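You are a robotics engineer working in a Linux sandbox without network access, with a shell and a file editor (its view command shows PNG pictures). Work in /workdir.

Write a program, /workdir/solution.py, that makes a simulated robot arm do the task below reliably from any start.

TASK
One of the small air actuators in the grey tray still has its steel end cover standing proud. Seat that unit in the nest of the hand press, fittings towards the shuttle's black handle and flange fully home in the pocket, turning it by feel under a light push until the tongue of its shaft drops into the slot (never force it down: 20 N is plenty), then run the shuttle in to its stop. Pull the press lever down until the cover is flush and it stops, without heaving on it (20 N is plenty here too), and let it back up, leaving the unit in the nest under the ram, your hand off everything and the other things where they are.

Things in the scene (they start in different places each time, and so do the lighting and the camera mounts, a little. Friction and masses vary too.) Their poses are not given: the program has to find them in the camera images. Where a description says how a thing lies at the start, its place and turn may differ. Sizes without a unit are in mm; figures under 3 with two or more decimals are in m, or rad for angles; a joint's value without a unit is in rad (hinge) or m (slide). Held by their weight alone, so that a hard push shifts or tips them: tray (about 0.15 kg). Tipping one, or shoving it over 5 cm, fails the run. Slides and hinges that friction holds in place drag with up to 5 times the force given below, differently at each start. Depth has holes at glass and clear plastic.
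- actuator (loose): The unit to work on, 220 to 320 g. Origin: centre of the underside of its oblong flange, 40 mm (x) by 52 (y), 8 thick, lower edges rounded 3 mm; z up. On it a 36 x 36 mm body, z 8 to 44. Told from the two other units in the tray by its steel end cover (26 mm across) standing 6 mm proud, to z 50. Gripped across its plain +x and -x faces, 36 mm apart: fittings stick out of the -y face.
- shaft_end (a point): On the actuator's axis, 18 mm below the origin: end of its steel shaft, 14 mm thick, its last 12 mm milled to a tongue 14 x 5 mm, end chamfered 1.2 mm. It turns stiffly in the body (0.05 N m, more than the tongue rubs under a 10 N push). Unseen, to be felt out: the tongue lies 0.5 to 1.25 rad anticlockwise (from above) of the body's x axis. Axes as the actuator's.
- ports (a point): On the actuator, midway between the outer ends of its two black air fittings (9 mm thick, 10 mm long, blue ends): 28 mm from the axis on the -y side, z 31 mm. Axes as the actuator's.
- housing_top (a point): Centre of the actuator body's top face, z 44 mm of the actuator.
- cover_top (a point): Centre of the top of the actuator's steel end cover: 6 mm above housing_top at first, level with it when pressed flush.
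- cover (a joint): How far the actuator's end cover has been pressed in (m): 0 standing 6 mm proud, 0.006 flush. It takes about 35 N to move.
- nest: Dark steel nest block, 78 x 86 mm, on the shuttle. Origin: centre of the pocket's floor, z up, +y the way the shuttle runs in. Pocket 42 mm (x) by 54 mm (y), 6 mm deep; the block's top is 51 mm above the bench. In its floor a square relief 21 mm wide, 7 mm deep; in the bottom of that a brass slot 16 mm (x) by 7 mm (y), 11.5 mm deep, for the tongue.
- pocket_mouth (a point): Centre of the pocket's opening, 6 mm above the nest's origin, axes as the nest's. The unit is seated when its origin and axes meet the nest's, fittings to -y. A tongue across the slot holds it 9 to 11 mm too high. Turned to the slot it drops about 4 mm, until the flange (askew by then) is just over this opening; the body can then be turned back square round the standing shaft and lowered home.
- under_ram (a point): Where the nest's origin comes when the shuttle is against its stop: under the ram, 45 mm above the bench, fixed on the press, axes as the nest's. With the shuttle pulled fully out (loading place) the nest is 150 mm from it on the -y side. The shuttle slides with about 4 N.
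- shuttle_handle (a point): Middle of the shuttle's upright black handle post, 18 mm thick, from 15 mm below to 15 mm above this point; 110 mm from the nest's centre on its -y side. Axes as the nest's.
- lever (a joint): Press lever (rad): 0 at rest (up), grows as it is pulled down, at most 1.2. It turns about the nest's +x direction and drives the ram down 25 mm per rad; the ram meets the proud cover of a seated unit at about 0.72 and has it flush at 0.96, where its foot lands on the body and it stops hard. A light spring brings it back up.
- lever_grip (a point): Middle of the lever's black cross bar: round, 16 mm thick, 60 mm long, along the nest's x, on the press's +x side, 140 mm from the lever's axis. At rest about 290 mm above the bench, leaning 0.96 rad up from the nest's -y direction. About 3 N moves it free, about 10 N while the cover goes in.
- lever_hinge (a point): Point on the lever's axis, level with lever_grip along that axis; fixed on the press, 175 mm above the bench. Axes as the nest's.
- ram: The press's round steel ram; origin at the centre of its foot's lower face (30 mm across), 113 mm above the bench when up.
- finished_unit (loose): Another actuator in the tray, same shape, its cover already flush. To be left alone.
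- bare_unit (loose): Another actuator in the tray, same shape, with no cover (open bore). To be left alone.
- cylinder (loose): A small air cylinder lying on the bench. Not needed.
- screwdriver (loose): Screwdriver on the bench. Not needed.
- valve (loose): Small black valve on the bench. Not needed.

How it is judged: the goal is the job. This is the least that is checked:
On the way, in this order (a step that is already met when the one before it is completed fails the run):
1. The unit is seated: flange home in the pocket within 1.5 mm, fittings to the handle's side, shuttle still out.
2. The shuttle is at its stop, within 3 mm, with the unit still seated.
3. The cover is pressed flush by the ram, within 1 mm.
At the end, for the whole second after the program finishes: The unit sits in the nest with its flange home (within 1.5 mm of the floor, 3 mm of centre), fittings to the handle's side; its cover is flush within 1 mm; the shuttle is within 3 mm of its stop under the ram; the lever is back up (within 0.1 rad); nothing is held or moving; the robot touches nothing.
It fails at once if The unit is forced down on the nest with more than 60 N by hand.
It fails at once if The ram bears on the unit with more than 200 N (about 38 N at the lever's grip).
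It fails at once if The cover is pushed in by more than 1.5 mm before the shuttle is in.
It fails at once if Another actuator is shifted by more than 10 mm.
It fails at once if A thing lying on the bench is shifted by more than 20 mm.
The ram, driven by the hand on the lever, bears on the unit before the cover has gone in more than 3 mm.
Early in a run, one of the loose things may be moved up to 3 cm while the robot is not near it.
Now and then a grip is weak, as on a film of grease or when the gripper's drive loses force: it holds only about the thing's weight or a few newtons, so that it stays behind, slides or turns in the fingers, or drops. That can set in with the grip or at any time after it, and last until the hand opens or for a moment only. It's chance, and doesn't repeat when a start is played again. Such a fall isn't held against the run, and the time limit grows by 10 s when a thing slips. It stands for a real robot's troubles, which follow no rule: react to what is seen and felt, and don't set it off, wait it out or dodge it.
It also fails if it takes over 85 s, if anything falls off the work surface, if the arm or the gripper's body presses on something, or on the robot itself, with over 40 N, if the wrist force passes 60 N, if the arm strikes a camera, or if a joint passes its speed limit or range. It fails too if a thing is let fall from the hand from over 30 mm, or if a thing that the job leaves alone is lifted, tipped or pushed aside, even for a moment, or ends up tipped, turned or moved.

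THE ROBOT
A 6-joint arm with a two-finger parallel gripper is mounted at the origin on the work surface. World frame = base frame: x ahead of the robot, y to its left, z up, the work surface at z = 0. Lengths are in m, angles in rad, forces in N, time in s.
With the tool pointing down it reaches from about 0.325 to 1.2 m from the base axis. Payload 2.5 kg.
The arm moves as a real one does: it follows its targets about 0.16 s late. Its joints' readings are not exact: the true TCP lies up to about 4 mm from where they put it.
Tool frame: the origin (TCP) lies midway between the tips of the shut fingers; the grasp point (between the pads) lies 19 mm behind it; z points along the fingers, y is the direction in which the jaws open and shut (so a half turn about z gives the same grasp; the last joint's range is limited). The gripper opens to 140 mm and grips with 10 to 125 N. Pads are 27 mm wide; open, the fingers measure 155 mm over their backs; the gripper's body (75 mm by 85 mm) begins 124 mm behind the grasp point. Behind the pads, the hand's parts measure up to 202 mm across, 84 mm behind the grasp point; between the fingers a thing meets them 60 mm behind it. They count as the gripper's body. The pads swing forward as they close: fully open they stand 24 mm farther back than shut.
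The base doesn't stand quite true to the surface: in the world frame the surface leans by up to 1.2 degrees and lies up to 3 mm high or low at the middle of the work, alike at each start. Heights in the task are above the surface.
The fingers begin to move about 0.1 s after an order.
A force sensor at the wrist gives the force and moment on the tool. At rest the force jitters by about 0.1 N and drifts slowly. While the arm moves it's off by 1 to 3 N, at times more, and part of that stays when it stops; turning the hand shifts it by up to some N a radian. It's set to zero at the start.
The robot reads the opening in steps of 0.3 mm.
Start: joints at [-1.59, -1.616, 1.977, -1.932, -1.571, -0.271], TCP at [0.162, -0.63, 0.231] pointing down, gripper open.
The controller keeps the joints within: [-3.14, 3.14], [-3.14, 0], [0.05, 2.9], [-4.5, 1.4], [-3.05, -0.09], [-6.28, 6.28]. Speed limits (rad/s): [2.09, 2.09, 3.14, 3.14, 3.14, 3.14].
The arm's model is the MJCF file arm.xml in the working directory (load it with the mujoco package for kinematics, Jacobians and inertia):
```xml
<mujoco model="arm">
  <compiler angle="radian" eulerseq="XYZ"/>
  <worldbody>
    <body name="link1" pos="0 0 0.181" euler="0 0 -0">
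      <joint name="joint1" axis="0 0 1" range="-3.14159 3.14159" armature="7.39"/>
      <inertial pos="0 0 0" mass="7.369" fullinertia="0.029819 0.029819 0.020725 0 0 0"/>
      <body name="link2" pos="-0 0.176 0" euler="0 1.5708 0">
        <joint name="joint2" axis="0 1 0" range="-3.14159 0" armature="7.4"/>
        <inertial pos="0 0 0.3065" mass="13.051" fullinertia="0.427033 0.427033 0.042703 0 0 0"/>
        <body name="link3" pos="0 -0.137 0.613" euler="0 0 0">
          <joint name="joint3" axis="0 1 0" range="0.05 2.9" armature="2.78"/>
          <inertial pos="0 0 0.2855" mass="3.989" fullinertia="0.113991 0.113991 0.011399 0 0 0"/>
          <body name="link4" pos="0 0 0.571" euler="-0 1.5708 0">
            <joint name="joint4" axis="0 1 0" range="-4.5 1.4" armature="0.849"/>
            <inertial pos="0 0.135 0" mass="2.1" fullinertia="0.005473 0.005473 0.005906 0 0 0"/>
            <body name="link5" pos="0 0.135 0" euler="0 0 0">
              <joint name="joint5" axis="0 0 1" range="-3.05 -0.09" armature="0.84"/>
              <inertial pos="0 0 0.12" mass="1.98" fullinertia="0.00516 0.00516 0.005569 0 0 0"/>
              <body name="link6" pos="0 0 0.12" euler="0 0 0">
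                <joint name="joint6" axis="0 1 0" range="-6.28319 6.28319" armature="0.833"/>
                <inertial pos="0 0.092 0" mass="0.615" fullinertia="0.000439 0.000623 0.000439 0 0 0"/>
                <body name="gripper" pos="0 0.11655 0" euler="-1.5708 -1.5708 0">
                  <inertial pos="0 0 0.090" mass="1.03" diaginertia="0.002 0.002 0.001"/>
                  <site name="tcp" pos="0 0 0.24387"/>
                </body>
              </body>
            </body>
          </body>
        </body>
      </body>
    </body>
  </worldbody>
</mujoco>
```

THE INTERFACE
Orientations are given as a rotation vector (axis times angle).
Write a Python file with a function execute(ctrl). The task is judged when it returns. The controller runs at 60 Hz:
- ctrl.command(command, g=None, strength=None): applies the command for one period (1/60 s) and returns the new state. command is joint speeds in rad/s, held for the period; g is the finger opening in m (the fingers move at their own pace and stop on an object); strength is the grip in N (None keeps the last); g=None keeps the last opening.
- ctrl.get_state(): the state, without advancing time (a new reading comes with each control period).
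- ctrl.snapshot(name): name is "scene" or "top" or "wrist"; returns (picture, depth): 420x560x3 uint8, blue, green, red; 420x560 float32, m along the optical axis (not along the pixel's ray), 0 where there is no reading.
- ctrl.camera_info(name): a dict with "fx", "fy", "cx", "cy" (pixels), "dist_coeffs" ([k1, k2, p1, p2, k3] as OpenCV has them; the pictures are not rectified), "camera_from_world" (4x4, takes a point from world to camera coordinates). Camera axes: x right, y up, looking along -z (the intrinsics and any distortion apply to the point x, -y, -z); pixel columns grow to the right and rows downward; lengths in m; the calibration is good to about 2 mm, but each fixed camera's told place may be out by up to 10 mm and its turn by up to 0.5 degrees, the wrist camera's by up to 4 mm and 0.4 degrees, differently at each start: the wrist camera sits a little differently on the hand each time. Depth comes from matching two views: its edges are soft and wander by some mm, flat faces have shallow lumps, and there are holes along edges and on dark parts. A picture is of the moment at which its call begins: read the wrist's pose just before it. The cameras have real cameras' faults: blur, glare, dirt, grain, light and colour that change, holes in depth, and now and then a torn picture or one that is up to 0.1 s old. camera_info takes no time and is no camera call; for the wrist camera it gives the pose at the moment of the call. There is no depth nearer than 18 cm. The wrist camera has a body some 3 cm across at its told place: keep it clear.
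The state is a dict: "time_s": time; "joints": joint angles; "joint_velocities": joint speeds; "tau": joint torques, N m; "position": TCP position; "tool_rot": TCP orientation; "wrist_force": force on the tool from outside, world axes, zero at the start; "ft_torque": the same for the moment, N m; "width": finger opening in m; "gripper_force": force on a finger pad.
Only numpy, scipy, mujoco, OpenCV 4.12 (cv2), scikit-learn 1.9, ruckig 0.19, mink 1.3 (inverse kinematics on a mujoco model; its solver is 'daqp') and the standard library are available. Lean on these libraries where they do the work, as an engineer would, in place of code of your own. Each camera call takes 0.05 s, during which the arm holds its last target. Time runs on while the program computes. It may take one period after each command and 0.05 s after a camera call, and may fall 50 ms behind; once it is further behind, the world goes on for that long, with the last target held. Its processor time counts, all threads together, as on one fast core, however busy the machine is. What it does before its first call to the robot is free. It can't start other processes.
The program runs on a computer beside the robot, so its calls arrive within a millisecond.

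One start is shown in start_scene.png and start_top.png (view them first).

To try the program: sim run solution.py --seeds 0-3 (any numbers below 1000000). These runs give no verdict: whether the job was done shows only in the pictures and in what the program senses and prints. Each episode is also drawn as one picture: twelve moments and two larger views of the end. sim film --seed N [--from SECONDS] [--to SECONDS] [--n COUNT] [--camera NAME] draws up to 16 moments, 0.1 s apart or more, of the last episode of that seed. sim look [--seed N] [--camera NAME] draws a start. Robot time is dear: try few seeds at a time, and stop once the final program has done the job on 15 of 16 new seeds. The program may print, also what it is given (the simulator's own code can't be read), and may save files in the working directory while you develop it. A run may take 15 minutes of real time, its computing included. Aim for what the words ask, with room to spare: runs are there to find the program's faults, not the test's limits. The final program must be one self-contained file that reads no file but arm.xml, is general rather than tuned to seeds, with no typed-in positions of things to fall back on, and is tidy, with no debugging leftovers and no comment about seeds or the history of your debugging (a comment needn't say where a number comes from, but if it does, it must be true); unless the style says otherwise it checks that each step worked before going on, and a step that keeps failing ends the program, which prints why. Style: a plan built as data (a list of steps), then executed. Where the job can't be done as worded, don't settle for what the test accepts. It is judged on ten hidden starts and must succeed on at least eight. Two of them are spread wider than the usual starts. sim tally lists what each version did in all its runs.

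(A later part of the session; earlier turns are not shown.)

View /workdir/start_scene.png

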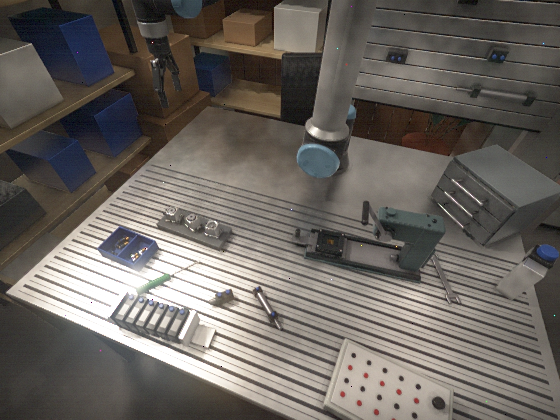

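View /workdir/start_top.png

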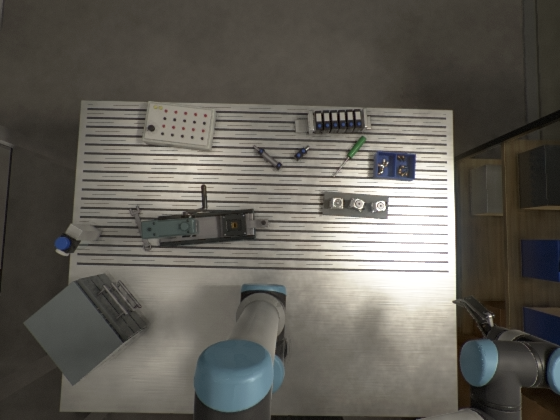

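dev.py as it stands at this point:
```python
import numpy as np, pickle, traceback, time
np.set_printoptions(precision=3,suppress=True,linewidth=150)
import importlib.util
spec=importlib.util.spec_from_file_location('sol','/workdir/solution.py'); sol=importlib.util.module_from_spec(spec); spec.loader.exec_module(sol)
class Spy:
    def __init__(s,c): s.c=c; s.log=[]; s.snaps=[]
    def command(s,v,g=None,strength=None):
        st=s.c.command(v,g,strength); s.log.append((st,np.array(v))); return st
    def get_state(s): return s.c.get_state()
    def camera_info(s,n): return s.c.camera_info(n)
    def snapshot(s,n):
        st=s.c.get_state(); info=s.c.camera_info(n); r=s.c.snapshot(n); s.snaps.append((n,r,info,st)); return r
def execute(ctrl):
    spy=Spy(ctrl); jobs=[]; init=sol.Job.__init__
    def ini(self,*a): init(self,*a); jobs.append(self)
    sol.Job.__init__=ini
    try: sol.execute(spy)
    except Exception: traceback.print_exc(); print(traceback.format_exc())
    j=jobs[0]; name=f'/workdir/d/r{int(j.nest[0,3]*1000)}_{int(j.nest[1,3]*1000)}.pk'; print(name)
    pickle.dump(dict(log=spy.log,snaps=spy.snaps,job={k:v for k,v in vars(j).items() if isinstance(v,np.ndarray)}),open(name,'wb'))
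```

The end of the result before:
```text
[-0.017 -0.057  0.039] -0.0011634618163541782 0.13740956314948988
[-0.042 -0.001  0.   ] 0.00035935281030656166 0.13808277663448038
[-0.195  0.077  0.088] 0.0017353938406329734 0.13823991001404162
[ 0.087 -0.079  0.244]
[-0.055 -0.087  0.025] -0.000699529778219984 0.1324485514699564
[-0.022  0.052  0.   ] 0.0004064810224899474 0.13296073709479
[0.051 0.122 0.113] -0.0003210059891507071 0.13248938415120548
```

```bash
cd /workdir; rm d/r* d/p*; time sim run dev.py --seeds 1,3,4,5 2>&1 | grep -v "DBG fit"
```

```text
seed 1: ran (50.36 s, 0.14 s of it while the program computed)
  peaks (forces smoothed over 0.04 s; joint_speed as a share of its limit): {'wrist_N': 16.55, 'joint_speed': 0.65}
  printed:
    DBG survey 0.6222920216731908 0.07851936085832167 0.21840734641020987 0.004337403
    DBG survey 0.5498659314838116 -0.2289067293310576 -0.15159265358978913 0.002942183
      0.0 s  survey: done
    DBG mount [2.403 2.388 0.   ] [-0.001  0.002  0.   ] 0.1322749551132314
      5.5 s  measure nest: done
      6.9 s  choose unit: done
      9.8 s  grip: done
    DBG hold [-0.427  0.378 -0.495] [ 0.005  0.009 -0.019] 0.033624999999999995 [-0.072 -0.022 -2.578]
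     11.5 s  lift: done
    DBG hold [-0.197 -0.296 -0.648] [-0.005  0.002 -0.023] 0.033624999999999995 [-0.195  0.058 -2.182]
     13.5 s  carry: done
    DBG touch [ 0.085 -0.034 10.257]
     16.0 s  lower: done
    DBG drop [ 0.022 -0.009  5.728] -0.8357909079260811
    DBG hold [ 0.108  0.089 -0.556] [-0.002 -0.    -0.021] 0.033624999999999995 [-3.036  0.089  9.196]
     19.0 s  find slot: done
    DBG home [ 0.334 -0.127 -0.179] -4.884503884575162e-05
    DBG hold [ 0.396 -0.491 -0.603] [-0.011 -0.01  -0.024] 0.033624999999999995 [-3.231  0.109 11.083]
     23.3 s  seat: done
    DBG seated [ 0.411 -0.404 -0.125] [-0.004  0.004 -0.022]
     24.7 s  release: done
    DBG shuttle 0.13225727526390532 0.13189727703595733 4.085485014000845
     32.2 s  run shuttle: done
    DBG bar [ 87.917 -79.736 244.364]
     34.5 s  find lever: done
    DBG lever 1.0021071710060063 9.231996745080238 [-2.384 -0.017 15.531]
     45.9 s  pull lever: done
    DBG bar [ 87.942 -79.844 244.36 ]
    DBG end 906 44.184904827255906 43.608904840661644 6.14872155282611
     49.0 s  inspect: done
    /workdir/d/r603_192.pk
seed 3: ran (61.34 s, 0.21 s of it while the program computed)
  peaks (forces smoothed over 0.04 s; joint_speed as a share of its limit): {'wrist_N': 15.84, 'joint_speed': 0.67}
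  printed:
    DBG survey 0.502300341749158 0.12530238969860275 0.03840734641020971 0.0031481616
    DBG survey 0.49487425155977877 -0.22712370049077646 0.2284073464102112 0.0029504756
      0.0 s  survey: done
    DBG mount [ 1.119 -0.492  0.   ] [-0.002  0.002  0.   ] 0.14629540050527945
      5.7 s  measure nest: done
      7.2 s  choose unit: done
     10.0 s  grip: done
    DBG hold [-0.019  0.263 -0.596] [0.004 0.004 0.009] 0.033624999999999995 [ 0.028  0.107 -2.991]
     11.7 s  lift: done
    DBG again the unit has left the hand
    DBG again the unit has left the hand
     14.1 s  carry: failed, the unit has left the hand
     16.0 s  choose unit: done
     18.9 s  grip: done
    DBG hold [ 0.492 -0.349 -0.38 ] [-0.004 -0.006  0.009] 0.033624999999999995 [-0.25  -0.196 -2.888]
     20.6 s  lift: done
    DBG hold [-0.377  0.017 -0.351] [-0.002  0.007 -0.007] 0.033624999999999995 [ 0.251 -0.339 -2.68 ]
     23.1 s  carry: done
    DBG touch [ 0.026 -0.004 10.636]
     25.6 s  lower: done
    DBG drop [-0.012  0.002  5.873] -1.098452626664129
    DBG hold [ 0.366 -0.317 -0.326] [-0.006 -0.003  0.007] 0.033624999999999995 [-4.876 -0.245 13.033]
     29.3 s  find slot: done
    DBG home [-0.055 -0.434 -0.097] -8.638412936673543e-05
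    DBG hold [ 0.194 -0.445 -0.412] [-0.009 -0.004  0.011] 0.033624999999999995 [-3.201 -1.911 10.792]
     34.1 s  seat: done
    DBG seated [ 0.065 -0.176 -0.053] [-0.002 -0.001 -0.01 ]
     35.5 s  release: done
    DBG shuttle 0.146459489780981 0.1462349504062807 4.246969460548548
     43.2 s  run shuttle: done
    DBG bar [ 87.003 -79.267 244.289]
     45.5 s  find lever: done
    DBG lever 1.0001071710060065 9.882980555128261 [-2.725 -0.319 16.058]
     56.8 s  pull lever: done
    DBG bar [ 87.553 -79.455 244.231]
    DBG end 1048 44.40580170154199 43.811152855594024 5.987720162717987
     59.9 s  inspect: done
    /workdir/d/r501_281.pk
seed 4: ran (49.04 s, 0.28 s of it while the program computed)
  peaks (forces smoothed over 0.04 s; joint_speed as a share of its limit): {'wrist_N': 16.39, 'joint_speed': 0.64}
  printed:
    DBG survey 0.5022918911209747 0.029536644010212276 -0.2015926535897905 0.0030041505
    DBG survey 0.5448658009315955 -0.34788944617916706 -0.2515926535897892 0.0026616359
      0.0 s  survey: done
    DBG mount [ 0.513 -0.484  0.   ] [-0.001  0.002  0.   ] 0.13177843399105593
      6.1 s  measure nest: done
      7.8 s  choose unit: done
     10.4 s  grip: done
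    DBG hold [ 0.426  0.017 -0.165] [ 0.001 -0.006  0.019] 0.033894 [ 0.098 -0.093 -2.833]
     12.1 s  lift: done
    DBG hold [ 0.181  0.299 -0.1  ] [ 0.002 -0.005  0.013] 0.033894 [-0.027  0.333 -2.488]
     14.3 s  carry: done
    DBG touch [ 0.037 -0.    10.18 ]
     17.0 s  lower: done
    DBG drop [ 0.015 -0.008  6.278] -0.6679636411635147
    DBG hold [-0.33  -0.028 -0.154] [-0.001  0.006  0.015] 0.033894 [-2.515  1.151 10.143]
     19.3 s  find slot: done
    DBG home [-0.089 -0.156  0.25 ] -1.7101681622699887e-05
    DBG hold [ 0.193  0.14  -0.127] [ 0.002 -0.005  0.022] 0.033894 [-3.905  1.215 11.455]
     23.4 s  seat: done
    DBG seated [0.294 0.36  0.132] [ 0.002 -0.003  0.002]
     24.8 s  release: done
    DBG shuttle 0.13197480591442884 0.13187900411287784 4.297774540429968
     32.3 s  run shuttle: done
    DBG bar [ 87.771 -79.585 244.326]
     34.6 s  find lever: done
    DBG lever 0.9566071710060113 9.637503987023226 [-2.711  1.044 16.304]
     44.5 s  pull lever: done
    DBG bar [ 87.768 -79.596 244.413]
    DBG end 1284 44.97402610180155 44.35339957362851 6.570952636606959
     47.6 s  inspect: done
    /workdir/d/r535_162.pk
seed 5: ran (57.33 s, 0.17 s of it while the program computed)
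  peaks (forces smoothed over 0.04 s; joint_speed as a share of its limit): {'wrist_N': 15.84, 'joint_speed': 0.63}
  printed:
    DBG survey 0.4773008711011531 0.004674187296108245 -0.14159265358979045 0.0026390837
    DBG survey 0.524874780911774 -0.32775190289327105 -0.3515926535897893 0.0027429543
      0.0 s  survey: done
    DBG mount [-1.476 -1.404  0.   ] [0.001 0.    0.   ] 0.14620722128875618
      5.7 s  measure nest: done
      7.1 s  choose unit: done
      9.9 s  grip: done
    DBG hold [ 0.027 -0.123 -4.169] [ 0.    -0.002  0.009] 0.033356 [ 0.275 -0.26  -2.678]
     11.6 s  lift: failed, the unit slides in the fingers
    DBG hold [-0.676  0.048 -4.161] [ 0.004  0.01  -0.011] 0.033356 [-0.164 -0.351 -2.287]
     14.9 s  set down: done
     17.7 s  grip: done
    DBG hold [-0.502 -0.045 -0.069] [0.005 0.008 0.004] 0.033894 [ 0.084 -0.069 -2.433]
     19.4 s  lift: done
    DBG hold [-0.364 -0.316 -0.049] [-0.003  0.006 -0.005] 0.033894 [ 0.102 -0.005 -2.154]
     21.6 s  carry: done
    DBG touch [ 0.043  0.002 10.692]
     24.1 s  lower: done
    DBG drop [-0.003 -0.009  6.371] -0.808728060036285
    DBG hold [-0.387 -0.193 -0.072] [-0.001  0.005 -0.011] 0.033894 [-2.052  0.451 10.225]
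     26.9 s  find slot: done
    DBG home [ 0.019 -0.194  0.368] -0.0001094820243152155
    DBG hold [ 0.037 -0.401 -0.08 ] [-0.003 -0.001  0.006] 0.033894 [-4.613 -2.107 11.538]
     31.2 s  seat: done
    DBG seated [ 0.736 -0.47   0.196] [-0.004 -0.004 -0.019]
     32.6 s  release: done
    DBG shuttle 0.1463111127118508 0.1461439439677168 4.458668232951862
     40.4 s  run shuttle: done
    DBG bar [ 87.348 -79.232 244.19 ]
     42.7 s  find lever: done
    DBG lever 0.9646071710060105 10.22695274962502 [-2.286  1.068 16.285]
     52.8 s  pull lever: done
    DBG bar [ 86.778 -79.266 244.278]
    DBG end 1219 44.92687863856984 44.263795913695304 6.476634114487852
     55.9 s  inspect: done
    /workdir/d/r498_148.pk
seed 1 drawn, picture: /workdir/pics/film_12_1.png
seed 3 drawn, picture: /workdir/pics/film_12_3.png
seed 4 drawn, picture: /workdir/pics/film_12_4.png
seed 5 drawn, picture: /workdir/pics/film_12_5.png
4 run

real	2m15.510s
user	0m0.030s
sys	0m0.007s
```

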